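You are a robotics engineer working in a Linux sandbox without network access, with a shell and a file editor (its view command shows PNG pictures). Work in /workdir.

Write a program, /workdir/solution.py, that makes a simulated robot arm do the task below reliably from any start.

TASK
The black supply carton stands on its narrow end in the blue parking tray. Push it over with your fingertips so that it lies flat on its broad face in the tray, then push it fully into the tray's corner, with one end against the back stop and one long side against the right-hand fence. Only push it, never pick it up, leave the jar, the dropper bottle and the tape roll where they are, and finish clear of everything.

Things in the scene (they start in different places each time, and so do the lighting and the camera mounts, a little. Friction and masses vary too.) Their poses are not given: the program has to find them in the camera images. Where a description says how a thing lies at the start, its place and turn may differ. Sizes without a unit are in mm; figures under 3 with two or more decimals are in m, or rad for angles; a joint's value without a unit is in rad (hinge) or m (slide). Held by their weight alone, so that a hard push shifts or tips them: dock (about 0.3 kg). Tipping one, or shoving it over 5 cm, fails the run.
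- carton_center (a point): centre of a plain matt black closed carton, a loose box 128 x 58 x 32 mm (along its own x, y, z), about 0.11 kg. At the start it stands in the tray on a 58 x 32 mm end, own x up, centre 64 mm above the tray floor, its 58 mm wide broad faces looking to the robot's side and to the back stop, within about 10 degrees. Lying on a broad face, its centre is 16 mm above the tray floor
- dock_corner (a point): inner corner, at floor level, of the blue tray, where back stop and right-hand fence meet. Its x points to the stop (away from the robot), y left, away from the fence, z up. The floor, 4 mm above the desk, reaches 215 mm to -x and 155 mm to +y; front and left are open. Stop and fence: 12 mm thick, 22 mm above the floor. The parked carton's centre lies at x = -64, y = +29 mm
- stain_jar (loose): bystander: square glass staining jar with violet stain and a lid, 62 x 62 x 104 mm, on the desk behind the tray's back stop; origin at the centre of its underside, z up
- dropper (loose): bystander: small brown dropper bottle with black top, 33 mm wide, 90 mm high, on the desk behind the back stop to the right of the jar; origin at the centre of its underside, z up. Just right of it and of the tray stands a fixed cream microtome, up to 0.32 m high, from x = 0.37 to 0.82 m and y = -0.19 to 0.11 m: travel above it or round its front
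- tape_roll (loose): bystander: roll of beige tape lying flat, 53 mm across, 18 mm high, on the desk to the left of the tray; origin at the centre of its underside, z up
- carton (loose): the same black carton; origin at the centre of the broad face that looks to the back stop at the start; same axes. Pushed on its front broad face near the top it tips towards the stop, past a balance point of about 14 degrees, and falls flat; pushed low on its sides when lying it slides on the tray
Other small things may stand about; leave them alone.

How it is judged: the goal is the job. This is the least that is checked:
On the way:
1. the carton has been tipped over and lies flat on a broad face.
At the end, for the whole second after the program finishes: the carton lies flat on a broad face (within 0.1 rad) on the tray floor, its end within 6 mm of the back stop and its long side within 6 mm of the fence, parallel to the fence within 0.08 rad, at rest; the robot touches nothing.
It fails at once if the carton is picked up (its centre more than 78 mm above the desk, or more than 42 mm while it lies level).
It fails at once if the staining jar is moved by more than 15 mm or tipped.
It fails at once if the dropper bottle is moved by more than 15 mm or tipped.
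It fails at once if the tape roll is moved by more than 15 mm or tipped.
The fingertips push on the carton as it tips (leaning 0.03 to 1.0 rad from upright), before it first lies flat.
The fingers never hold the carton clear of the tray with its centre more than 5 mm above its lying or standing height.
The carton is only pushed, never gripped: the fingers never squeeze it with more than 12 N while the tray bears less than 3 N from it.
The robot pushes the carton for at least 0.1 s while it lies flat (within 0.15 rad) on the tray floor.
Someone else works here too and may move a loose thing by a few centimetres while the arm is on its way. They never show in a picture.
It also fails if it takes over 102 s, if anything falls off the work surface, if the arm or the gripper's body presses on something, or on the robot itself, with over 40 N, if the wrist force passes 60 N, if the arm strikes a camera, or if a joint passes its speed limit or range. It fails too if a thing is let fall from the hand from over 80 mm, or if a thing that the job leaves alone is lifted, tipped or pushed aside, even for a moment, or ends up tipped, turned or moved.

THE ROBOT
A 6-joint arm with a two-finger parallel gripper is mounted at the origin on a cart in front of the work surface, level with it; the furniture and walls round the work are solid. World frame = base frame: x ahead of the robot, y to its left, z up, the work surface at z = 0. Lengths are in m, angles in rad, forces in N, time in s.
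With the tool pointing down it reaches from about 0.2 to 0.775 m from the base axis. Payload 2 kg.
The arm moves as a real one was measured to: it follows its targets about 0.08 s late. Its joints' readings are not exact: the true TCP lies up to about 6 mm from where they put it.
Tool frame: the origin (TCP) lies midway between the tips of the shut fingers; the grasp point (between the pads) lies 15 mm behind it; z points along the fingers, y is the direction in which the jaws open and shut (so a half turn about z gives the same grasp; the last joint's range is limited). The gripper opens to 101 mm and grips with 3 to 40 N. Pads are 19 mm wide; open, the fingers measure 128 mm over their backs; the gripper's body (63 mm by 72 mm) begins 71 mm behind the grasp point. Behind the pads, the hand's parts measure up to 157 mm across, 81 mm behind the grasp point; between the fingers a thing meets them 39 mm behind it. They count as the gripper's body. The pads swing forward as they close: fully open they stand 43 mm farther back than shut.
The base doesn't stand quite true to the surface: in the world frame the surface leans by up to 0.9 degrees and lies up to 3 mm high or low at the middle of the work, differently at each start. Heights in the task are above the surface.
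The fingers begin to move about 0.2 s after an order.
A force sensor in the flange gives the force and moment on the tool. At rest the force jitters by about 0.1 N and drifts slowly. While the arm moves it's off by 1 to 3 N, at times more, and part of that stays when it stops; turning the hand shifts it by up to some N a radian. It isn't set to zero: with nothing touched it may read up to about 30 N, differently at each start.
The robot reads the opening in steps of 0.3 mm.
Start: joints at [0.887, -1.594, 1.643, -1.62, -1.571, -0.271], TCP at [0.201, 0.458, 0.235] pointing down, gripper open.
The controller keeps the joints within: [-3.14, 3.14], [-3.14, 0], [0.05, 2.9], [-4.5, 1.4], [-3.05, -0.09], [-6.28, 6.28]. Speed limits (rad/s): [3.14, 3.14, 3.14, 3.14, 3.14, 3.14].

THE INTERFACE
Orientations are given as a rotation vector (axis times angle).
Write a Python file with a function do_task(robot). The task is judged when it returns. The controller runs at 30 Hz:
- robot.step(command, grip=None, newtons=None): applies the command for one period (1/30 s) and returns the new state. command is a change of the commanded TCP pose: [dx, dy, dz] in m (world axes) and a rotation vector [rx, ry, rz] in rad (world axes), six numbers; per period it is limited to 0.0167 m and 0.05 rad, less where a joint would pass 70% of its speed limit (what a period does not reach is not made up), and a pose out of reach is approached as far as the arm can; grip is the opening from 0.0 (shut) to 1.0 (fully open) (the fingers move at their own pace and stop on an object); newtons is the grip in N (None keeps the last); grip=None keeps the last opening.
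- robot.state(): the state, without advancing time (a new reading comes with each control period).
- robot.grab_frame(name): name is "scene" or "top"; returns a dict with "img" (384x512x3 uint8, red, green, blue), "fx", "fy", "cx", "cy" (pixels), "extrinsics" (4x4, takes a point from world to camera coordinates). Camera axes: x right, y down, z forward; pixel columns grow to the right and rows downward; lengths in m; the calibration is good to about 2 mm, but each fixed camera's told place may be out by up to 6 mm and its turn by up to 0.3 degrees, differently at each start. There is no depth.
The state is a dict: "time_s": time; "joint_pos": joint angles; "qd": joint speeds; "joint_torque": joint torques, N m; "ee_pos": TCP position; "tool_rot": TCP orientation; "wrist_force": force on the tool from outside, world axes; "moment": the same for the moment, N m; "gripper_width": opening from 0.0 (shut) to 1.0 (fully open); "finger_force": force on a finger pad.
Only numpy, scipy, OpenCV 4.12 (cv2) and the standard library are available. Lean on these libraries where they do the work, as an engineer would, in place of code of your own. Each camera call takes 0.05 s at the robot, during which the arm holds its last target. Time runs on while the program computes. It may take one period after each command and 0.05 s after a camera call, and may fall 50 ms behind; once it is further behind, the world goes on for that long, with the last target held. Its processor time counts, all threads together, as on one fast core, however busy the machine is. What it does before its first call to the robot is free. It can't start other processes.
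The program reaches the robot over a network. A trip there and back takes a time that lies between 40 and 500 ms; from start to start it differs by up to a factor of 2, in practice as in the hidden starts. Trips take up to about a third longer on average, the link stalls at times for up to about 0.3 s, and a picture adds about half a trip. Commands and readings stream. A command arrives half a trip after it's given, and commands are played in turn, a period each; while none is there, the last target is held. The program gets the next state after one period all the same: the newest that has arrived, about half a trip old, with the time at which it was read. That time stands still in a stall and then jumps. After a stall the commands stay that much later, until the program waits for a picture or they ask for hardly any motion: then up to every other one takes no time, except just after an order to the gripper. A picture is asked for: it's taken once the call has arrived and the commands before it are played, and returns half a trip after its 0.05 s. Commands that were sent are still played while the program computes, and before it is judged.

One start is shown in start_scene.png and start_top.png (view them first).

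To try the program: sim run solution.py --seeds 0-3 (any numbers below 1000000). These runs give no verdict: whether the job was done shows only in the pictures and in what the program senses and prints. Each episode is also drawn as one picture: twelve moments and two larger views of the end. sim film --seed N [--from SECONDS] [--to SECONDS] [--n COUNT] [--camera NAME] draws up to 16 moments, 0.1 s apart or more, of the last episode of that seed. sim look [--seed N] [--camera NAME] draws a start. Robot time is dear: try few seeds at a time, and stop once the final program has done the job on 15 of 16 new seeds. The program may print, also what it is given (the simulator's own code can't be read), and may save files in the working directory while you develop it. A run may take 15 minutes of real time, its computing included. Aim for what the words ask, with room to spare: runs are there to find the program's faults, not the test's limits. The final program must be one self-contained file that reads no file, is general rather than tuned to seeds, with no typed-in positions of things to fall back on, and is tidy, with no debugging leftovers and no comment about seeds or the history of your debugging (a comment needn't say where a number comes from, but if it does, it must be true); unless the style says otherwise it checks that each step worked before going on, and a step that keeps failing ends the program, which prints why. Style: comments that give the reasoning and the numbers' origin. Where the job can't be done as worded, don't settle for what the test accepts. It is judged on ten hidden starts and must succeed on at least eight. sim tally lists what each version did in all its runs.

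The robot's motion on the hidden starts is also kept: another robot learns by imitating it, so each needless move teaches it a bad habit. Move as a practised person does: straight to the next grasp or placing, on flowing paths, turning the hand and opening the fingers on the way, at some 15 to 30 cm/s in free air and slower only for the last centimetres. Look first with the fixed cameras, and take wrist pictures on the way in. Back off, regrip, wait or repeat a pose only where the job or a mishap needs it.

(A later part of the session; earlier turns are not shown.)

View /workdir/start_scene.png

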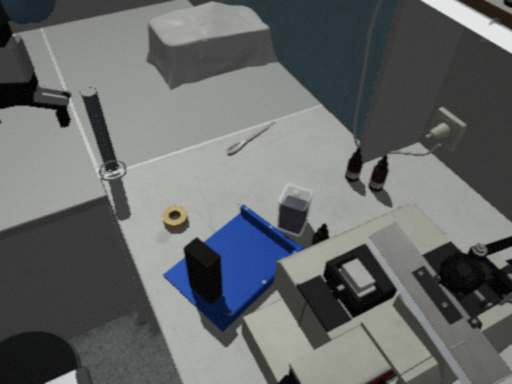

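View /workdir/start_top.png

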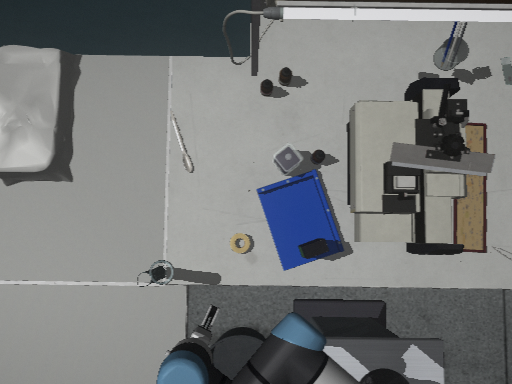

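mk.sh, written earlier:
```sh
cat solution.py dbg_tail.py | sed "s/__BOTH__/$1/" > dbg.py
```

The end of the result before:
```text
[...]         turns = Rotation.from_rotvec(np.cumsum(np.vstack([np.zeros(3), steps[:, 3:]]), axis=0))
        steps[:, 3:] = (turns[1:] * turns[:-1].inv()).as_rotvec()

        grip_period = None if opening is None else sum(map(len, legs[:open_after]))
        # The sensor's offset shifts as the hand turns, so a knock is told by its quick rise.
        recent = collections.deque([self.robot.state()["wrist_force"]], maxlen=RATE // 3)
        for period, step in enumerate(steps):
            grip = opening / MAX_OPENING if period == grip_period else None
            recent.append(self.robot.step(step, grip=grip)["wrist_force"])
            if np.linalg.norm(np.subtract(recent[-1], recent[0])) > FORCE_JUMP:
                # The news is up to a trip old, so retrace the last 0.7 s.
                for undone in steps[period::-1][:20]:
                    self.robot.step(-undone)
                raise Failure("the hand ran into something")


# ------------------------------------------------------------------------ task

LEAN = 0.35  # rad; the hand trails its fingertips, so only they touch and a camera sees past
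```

```bash
cd /workdir; sed -i 's|# N in 1/3 s; twice what the sensor.s own errors reach in that time|# N in 1/3 s; in free motion the reading swings by up to about 8 N|' solution.py; grep -n FORCE_JUMP solution.py; sim run solution.py --seeds 101 --film; sim run solution.py --seeds 200-203 --film; sim run solution.py --seeds 204-207 --film
```

```text
306:FORCE_JUMP = 18.0  # N in 1/3 s; in free motion the reading swings by up to about 8 N
348:            if np.linalg.norm(np.subtract(recent[-1], recent[0])) > FORCE_JUMP:
seed 101: ran (14.57 s, 0.07 s of it while the program computed)
  peaks (forces smoothed over 0.04 s; joint_speed as a share of its limit): {'wrist_N': 2.25, 'joint_speed': 0.46}
  printed:
    Parked: 0.5 mm from the stop, 0.9 mm from the fence.
seed 101 drawn, picture: /workdir/pics/film_22_101.png
1 run
seed 200: ran (14.11 s)
  peaks (forces smoothed over 0.04 s; joint_speed as a share of its limit): {'wrist_N': 2.21, 'joint_speed': 0.55}
  printed:
    Parked: -0.3 mm from the stop, 0.2 mm from the fence.
seed 201: ran (14.12 s, 0.06 s of it while the program computed)
  peaks (forces smoothed over 0.04 s; joint_speed as a share of its limit): {'wrist_N': 2.24, 'joint_speed': 0.52}
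  printed:
    Parked: -0.2 mm from the stop, 0.5 mm from the fence.
seed 202: ran (15.9 s, 0.07 s of it while the program computed)
  peaks (forces smoothed over 0.04 s; joint_speed as a share of its limit): {'wrist_N': 3.37, 'joint_speed': 0.49}
  printed:
    Parked: -0.5 mm from the stop, 0.7 mm from the fence.
seed 203: ran (14.97 s, 0.07 s of it while the program computed)
  peaks (forces smoothed over 0.04 s; joint_speed as a share of its limit): {'wrist_N': 2.19, 'joint_speed': 0.49}
  printed:
    Parked: 0.2 mm from the stop, -0.1 mm from the fence.
seed 200 drawn, picture: /workdir/pics/film_26_200.png
seed 201 drawn, picture: /workdir/pics/film_26_201.png
seed 202 drawn, picture: /workdir/pics/film_26_202.png
seed 203 drawn, picture: /workdir/pics/film_26_203.png
4 run
seed 204: ran (14.9 s, 0.06 s of it while the program computed)
  peaks (forces smoothed over 0.04 s; joint_speed as a share of its limit): {'wrist_N': 2.31, 'joint_speed': 0.51}
  printed:
    Parked: -0.5 mm from the stop, 0.0 mm from the fence.
seed 205: ran (13.69 s, 0.05 s of it while the program computed)
  peaks (forces smoothed over 0.04 s; joint_speed as a share of its limit): {'wrist_N': 2.3, 'joint_speed': 0.54}
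  printed:
    Parked: -0.3 mm from the stop, -0.0 mm from the fence.
seed 206: ran (15.07 s, 0.05 s of it while the program computed)
  peaks (forces smoothed over 0.04 s; joint_speed as a share of its limit): {'wrist_N': 4.15, 'joint_speed': 0.55}
  printed:
    Parked: -0.5 mm from the stop, -0.1 mm from the fence.
seed 207: ran (14.03 s)
  peaks (forces smoothed over 0.04 s; joint_speed as a share of its limit): {'wrist_N': 2.23, 'joint_speed': 0.52}
  printed:
    Parked: -0.9 mm from the stop, -0.4 mm from the fence.
seed 204 drawn, picture: /workdir/pics/film_30_204.png
seed 205 drawn, picture: /workdir/pics/film_30_205.png
seed 206 drawn, picture: /workdir/pics/film_30_206.png
seed 207 drawn, picture: /workdir/pics/film_30_207.png
4 run
```

```bash
cd /workdir; sim run solution.py --seeds 208-211 --film | grep -v drawn; sim run solution.py --seeds 212-215 --film | grep -v drawn; python3 - <<'E'
import cv2,glob,numpy as np
A=[];B=[]
for s in range(200,216):
    im=cv2.imread(glob.glob('pics/film_*_%d.png'%s)[0])
    t=cv2.resize(im[800:1050,200:450],(400,400),interpolation=cv2.INTER_CUBIC); cv2.putText(t,str(s),(5,20),0,.7,(0,0,255),2); A.append(t)
    x=np.hstack([im[70:205,90:225],im[205+0:205,0:0].reshape(135,0,3) if False else im[70:205,990:1125],cv2.resize(im[675+140:675+410,600+180:600+450],(135,135),interpolation=cv2.INTER_AREA)]); x=cv2.resize(x,None,fx=1.2,fy=1.2); cv2.putText(x,str(s),(5,20),0,.6,(0,0,255),2); B.append(x)
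cv2.imwrite('v.png',np.vstack([np.hstack(A[i:i+4]) for i in range(0,16,4)]))
cv2.imwrite('v2.png',np.vstack([np.hstack(B[i:i+3]+[B[0]*0]*(3-len(B[i:i+3]))) for i in range(0,16,3)]))
E
```

View /workdir/v.png

View /workdir/v2.png

```text
seed 208: ran (15.57 s)
  peaks (forces smoothed over 0.04 s; joint_speed as a share of its limit): {'wrist_N': 2.28, 'joint_speed': 0.54}
  printed:
    Parked: -0.3 mm from the stop, -0.2 mm from the fence.
seed 209: ran (15.37 s, 0.05 s of it while the program computed)
  peaks (forces smoothed over 0.04 s; joint_speed as a share of its limit): {'wrist_N': 2.26, 'joint_speed': 0.5}
  printed:
    Parked: 2.6 mm from the stop, 0.4 mm from the fence.
seed 210: ran (15.87 s, 0.08 s of it while the program computed)
  peaks (forces smoothed over 0.04 s; joint_speed as a share of its limit): {'wrist_N': 2.92, 'joint_speed': 0.47}
  printed:
    Parked: -0.4 mm from the stop, -0.2 mm from the fence.
seed 211: ran (16.17 s, 0.06 s of it while the program computed)
  peaks (forces smoothed over 0.04 s; joint_speed as a share of its limit): {'wrist_N': 2.4, 'joint_speed': 0.48}
  printed:
    Parked: -0.1 mm from the stop, -0.1 mm from the fence.
4 run
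seed 212: ran (15.27 s, 0.05 s of it while the program computed)
  peaks (forces smoothed over 0.04 s; joint_speed as a share of its limit): {'wrist_N': 3.14, 'joint_speed': 0.5}
  printed:
    Parked: -0.2 mm from the stop, -0.3 mm from the fence.
seed 213: ran (14.66 s, 0.07 s of it while the program computed)
  peaks (forces smoothed over 0.04 s; joint_speed as a share of its limit): {'wrist_N': 2.59, 'joint_speed': 0.5}
  printed:
    Parked: -0.6 mm from the stop, 0.0 mm from the fence.
seed 214: ran (14.33 s, 0.05 s of it while the program computed)
  peaks (forces smoothed over 0.04 s; joint_speed as a share of its limit): {'wrist_N': 2.95, 'joint_speed': 0.47}
  printed:
    Parked: -0.4 mm from the stop, 0.6 mm from the fence.
seed 215: ran (15.55 s, 0.07 s of it while the program computed)
  peaks (forces smoothed over 0.04 s; joint_speed as a share of its limit): {'wrist_N': 2.25, 'joint_speed': 0.46}
  printed:
    Parked: -0.1 mm from the stop, 0.2 mm from the fence.
4 run
```

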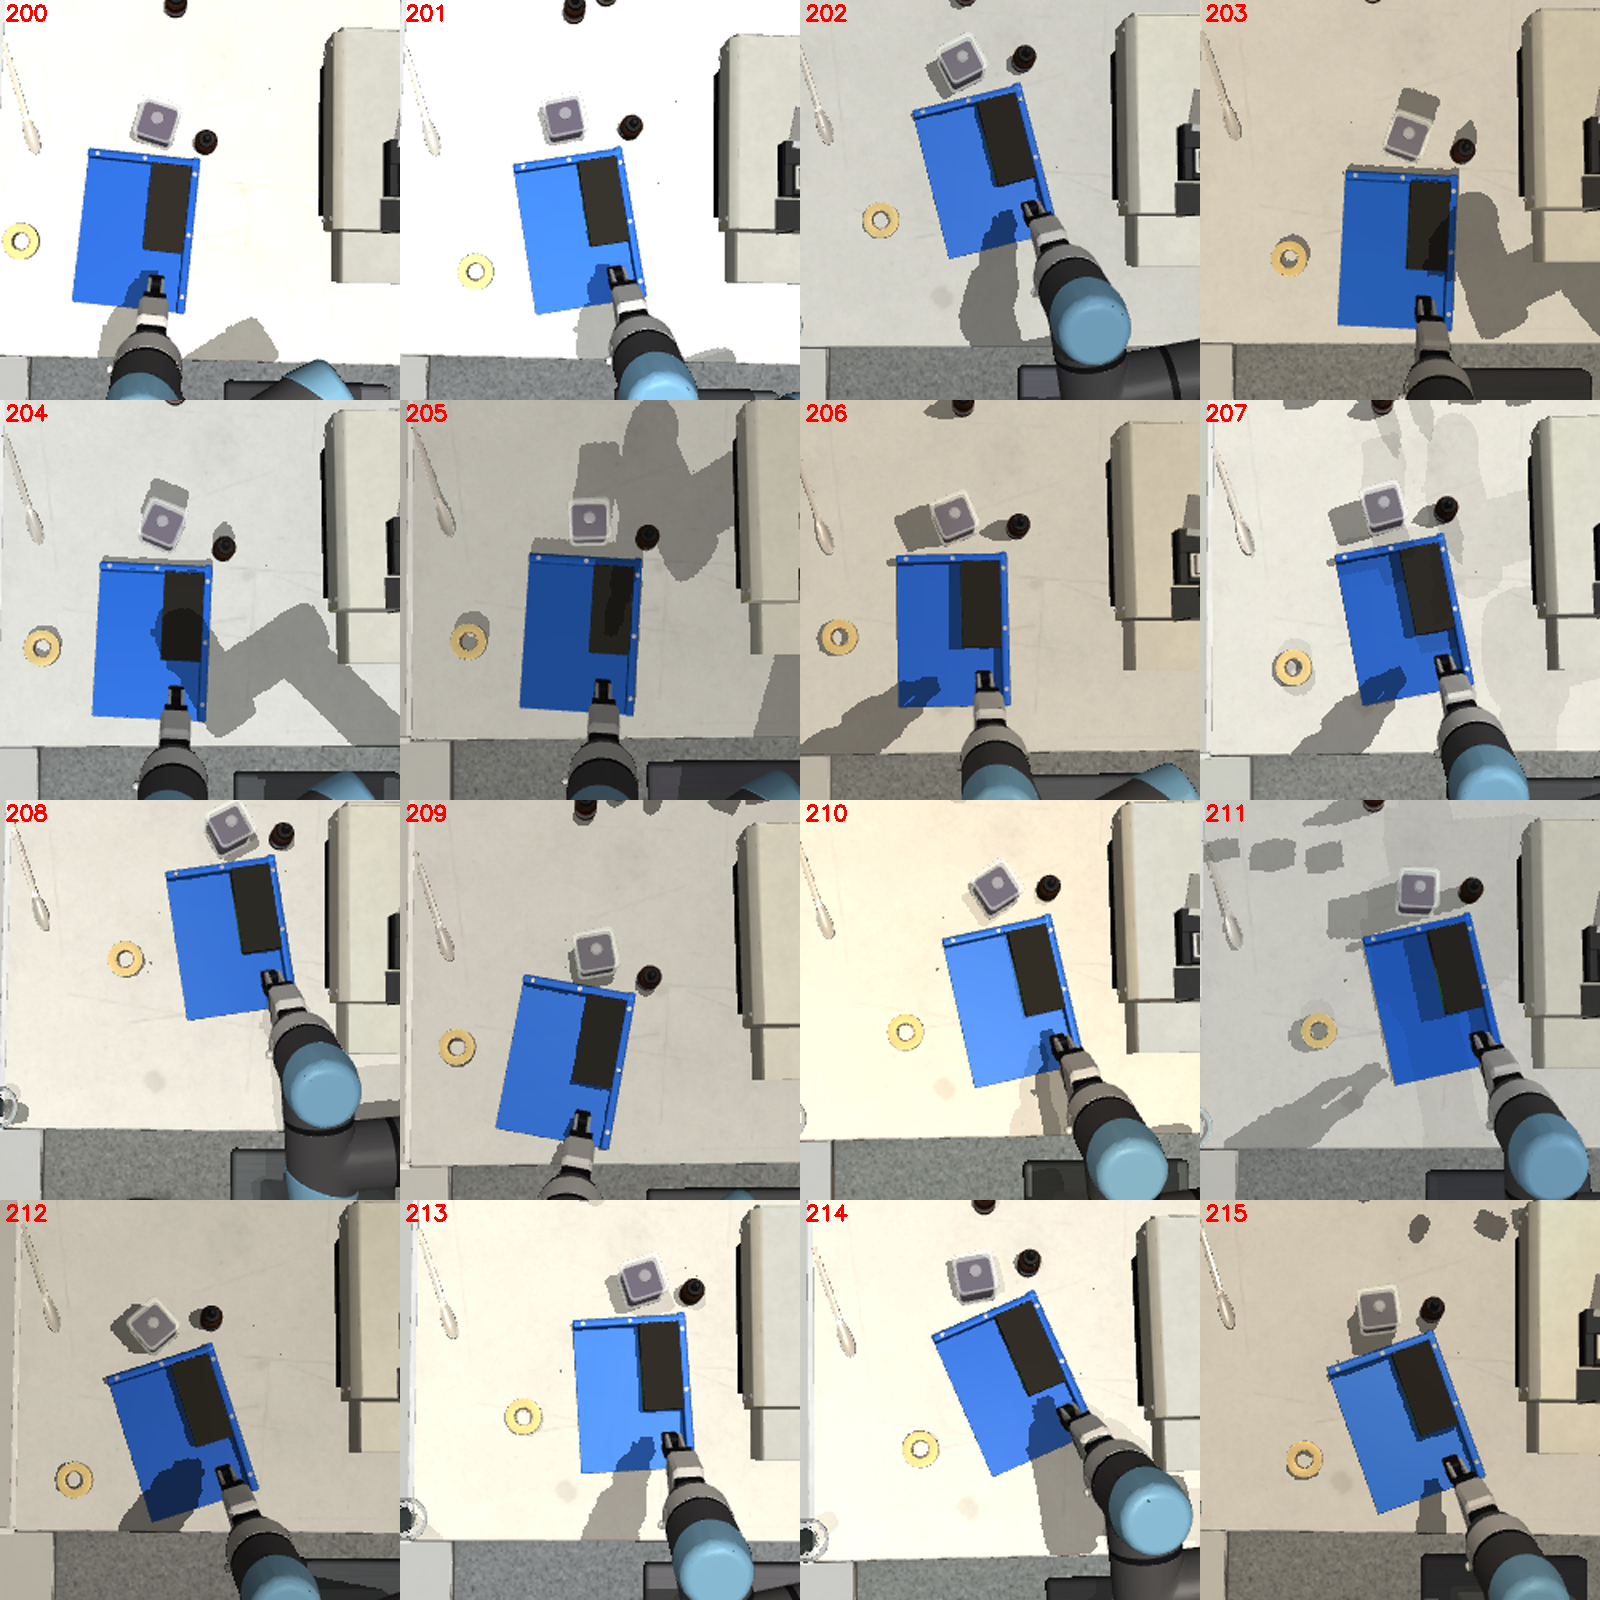

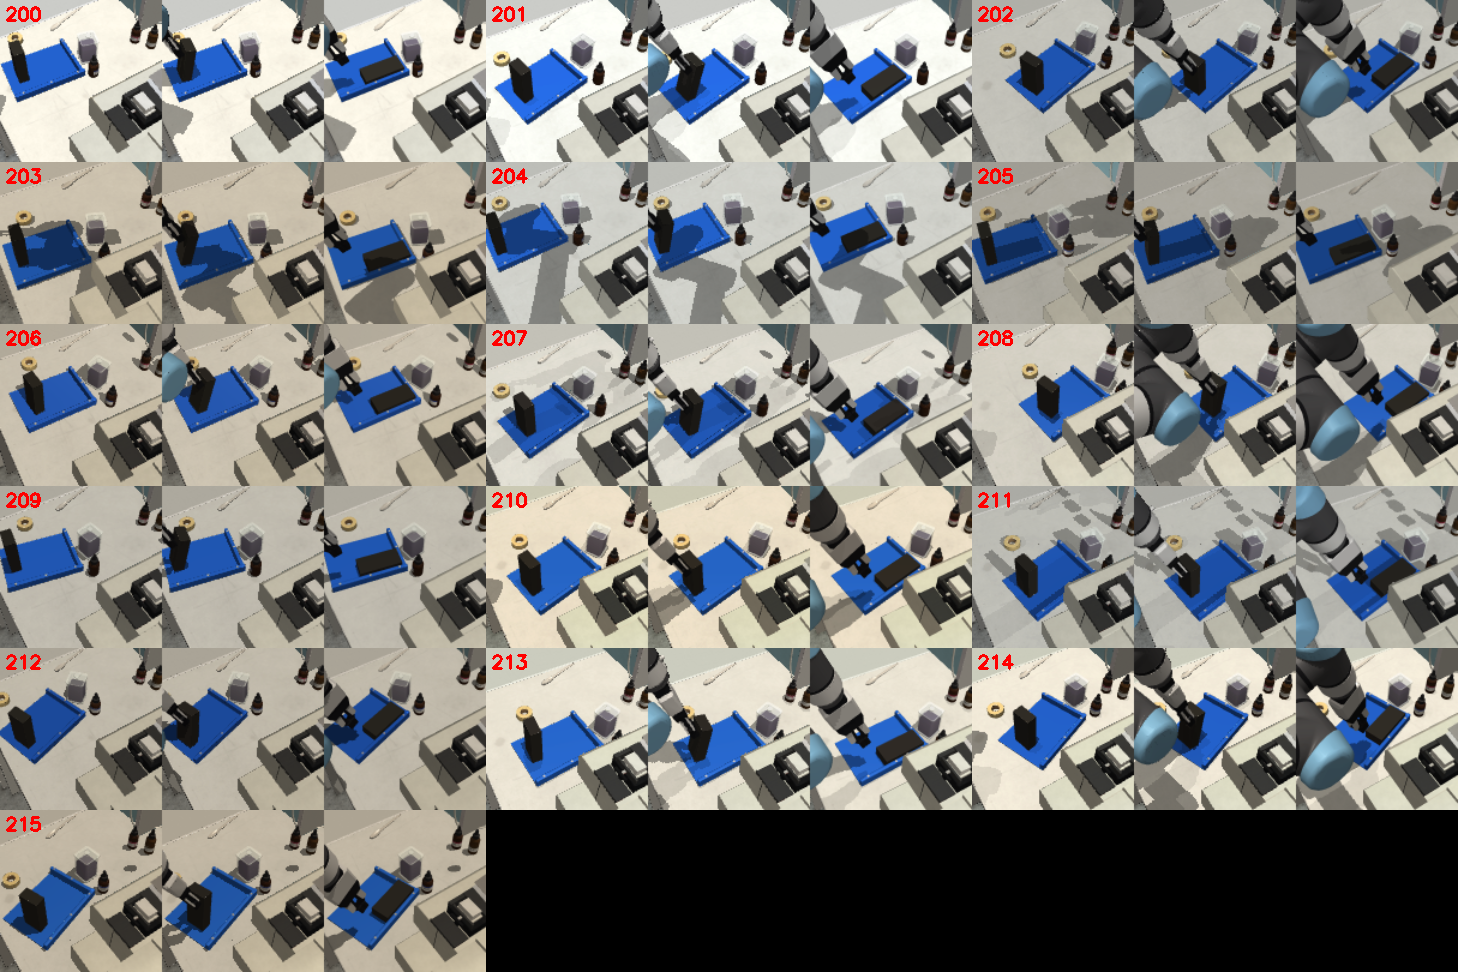

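```bash
cd /workdir; sim film --seed 209 --from 10.5 --to 14.2 --n 12 --camera top; sim tally | tail -20; python3 - <<'E'
import cv2,glob,os,numpy as np
f=max(glob.glob('pics/part_*_209.png'),key=os.path.getmtime); im=cv2.imread(f); print(im.shape)
h=im.shape[0]//3;w=im.shape[1]//4
T=[cv2.resize(im[r*h+int(.47*h):r*h+int(.76*h),c*w+int(.44*w):c*w+int(.62*w)],(324,390),interpolation=cv2.INTER_CUBIC) for r in range(3) for c in range(4)]
e=cv2.imread(glob.glob('pics/film_*_209.png')[0])[900:1020,255:355]
cv2.imwrite('v.png',np.hstack([np.vstack([np.hstack(T[i:i+4]) for i in (0,4,8)]),np.vstack([cv2.resize(e,(700,840),interpolation=cv2.INTER_CUBIC),np.zeros((330,700,3),np.uint8)])]))
E
```

View /workdir/v.png

```text
picture: /workdir/pics/part_1_209.png
version 1, grab.py: 4 runs, on seeds 0-3; peak wrist force 0 N, highest fall 0 mm, largest shift of a thing to be left alone 0 mm
version 2, dbg.py: 1 runs, on seeds 0; peak wrist force 2 N, highest fall 25 mm, largest shift of a thing to be left alone 0 mm
version 3, dbg.py: 5 runs, on seeds 1-5; peak wrist force 4 N, highest fall 26 mm, largest shift of a thing to be left alone 0 mm
version 4, st0.py: 1 runs, on seeds 2; peak wrist force 3 N, highest fall 24 mm, largest shift of a thing to be left alone 0 mm
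version 5, st1.py: 1 runs, on seeds 4; peak wrist force 3 N, highest fall 24 mm, largest shift of a thing to be left alone 0 mm
version 6, solution.py: 8 runs, on seeds 100-107; peak wrist force 3 N, highest fall 26 mm, largest shift of a thing to be left alone 0 mm
version 7, dbg.py: 1 runs, on seeds 101; peak wrist force 3 N, highest fall 19 mm, largest shift of a thing to be left alone 0 mm
version 8, solution.py as it stands: 17 runs, on seeds 101,200-215; peak wrist force 4 N, highest fall 26 mm, largest shift of a thing to be left alone 0 mm
(675, 1200, 3)
```

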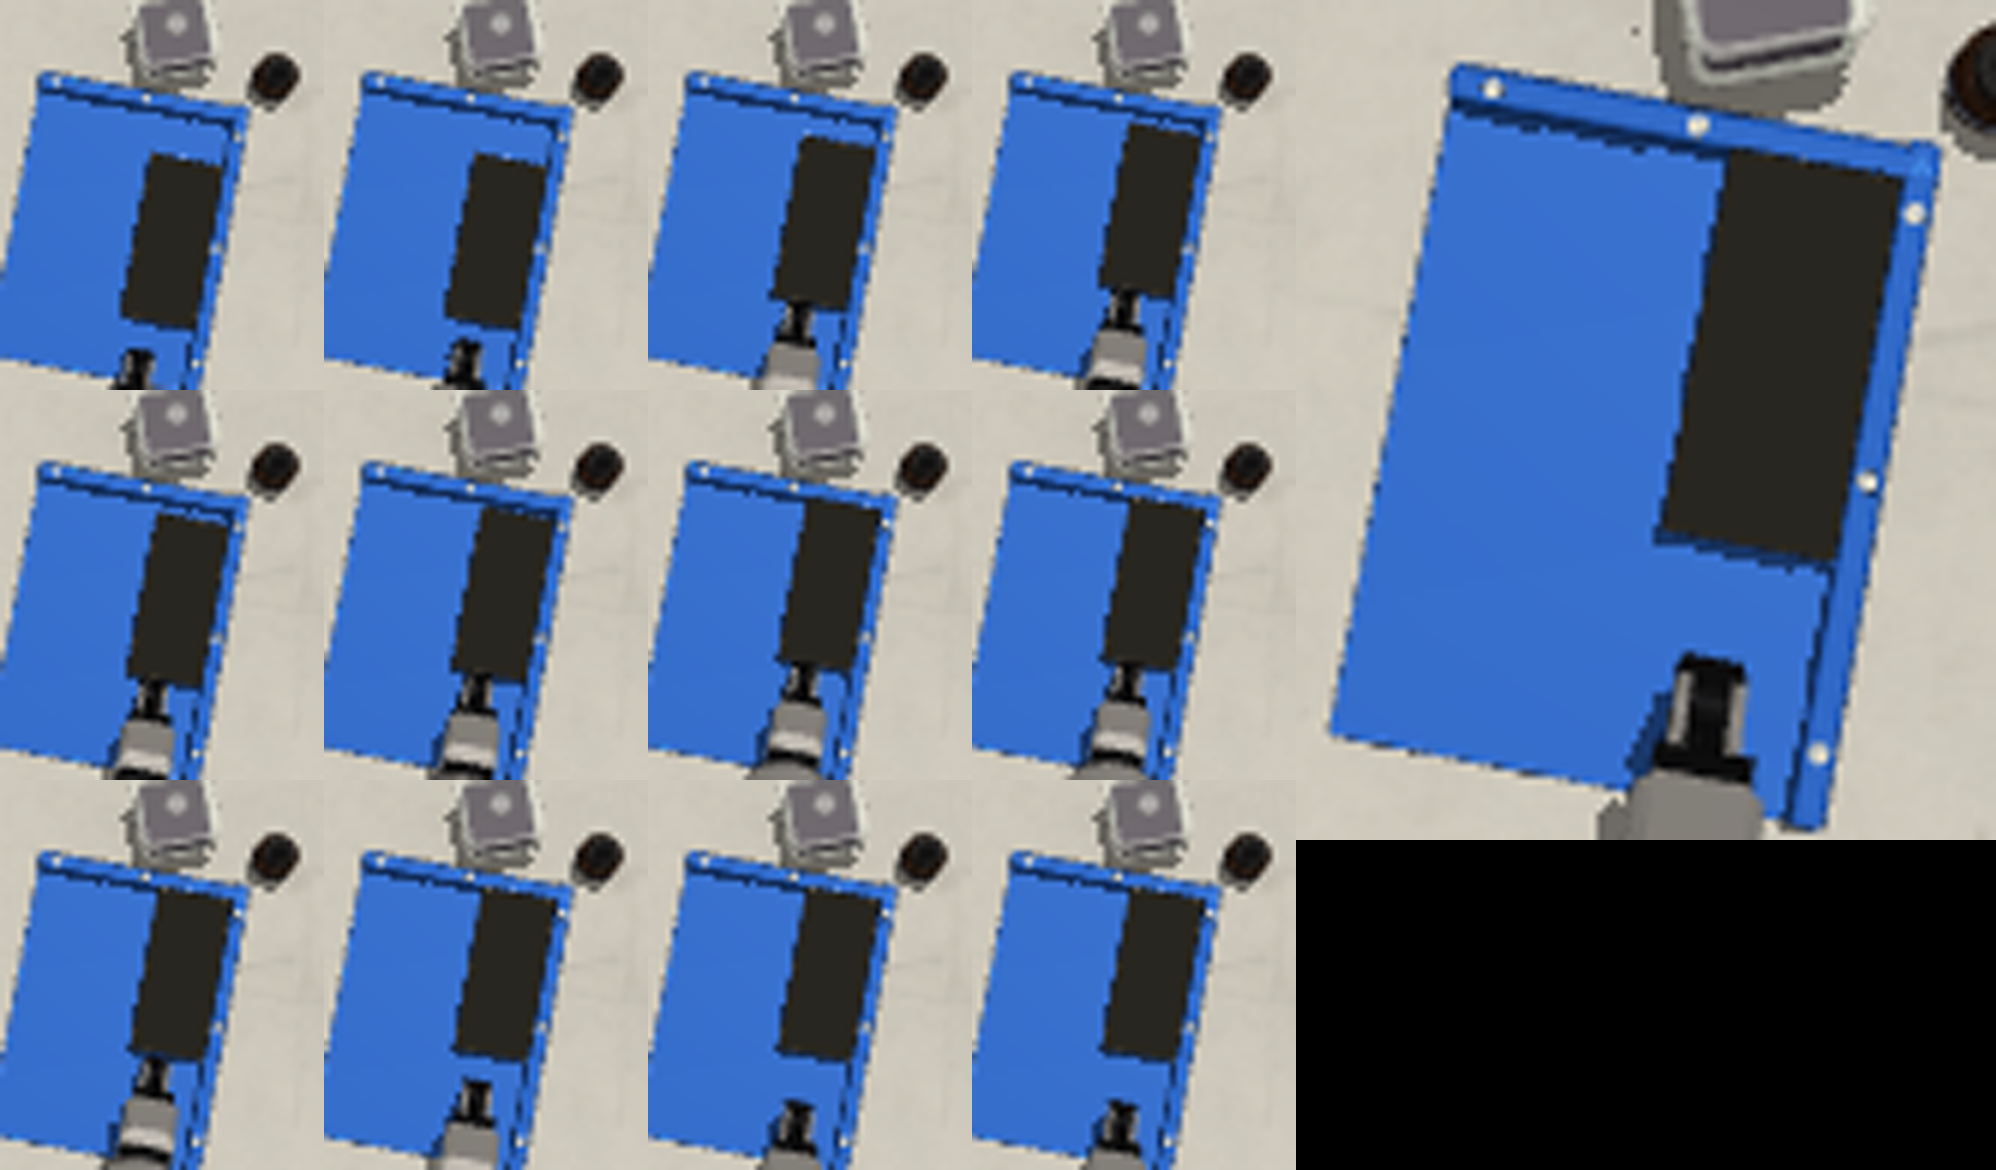

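```bash
cd /workdir; rm -rf data __pycache__ v.png v2.png mk.sh $(ls *.py | grep -v '^solution.py$'); ls; grep -nEi 'seed|debug|open\(|pickle' solution.py; sim tally | tail -1
```

```text
pics
solution.py
start_scene.png
start_top.png
version 8, solution.py as it stands: 17 runs, on seeds 101,200-215; peak wrist force 4 N, highest fall 26 mm, largest shift of a thing to be left alone 0 mm
```

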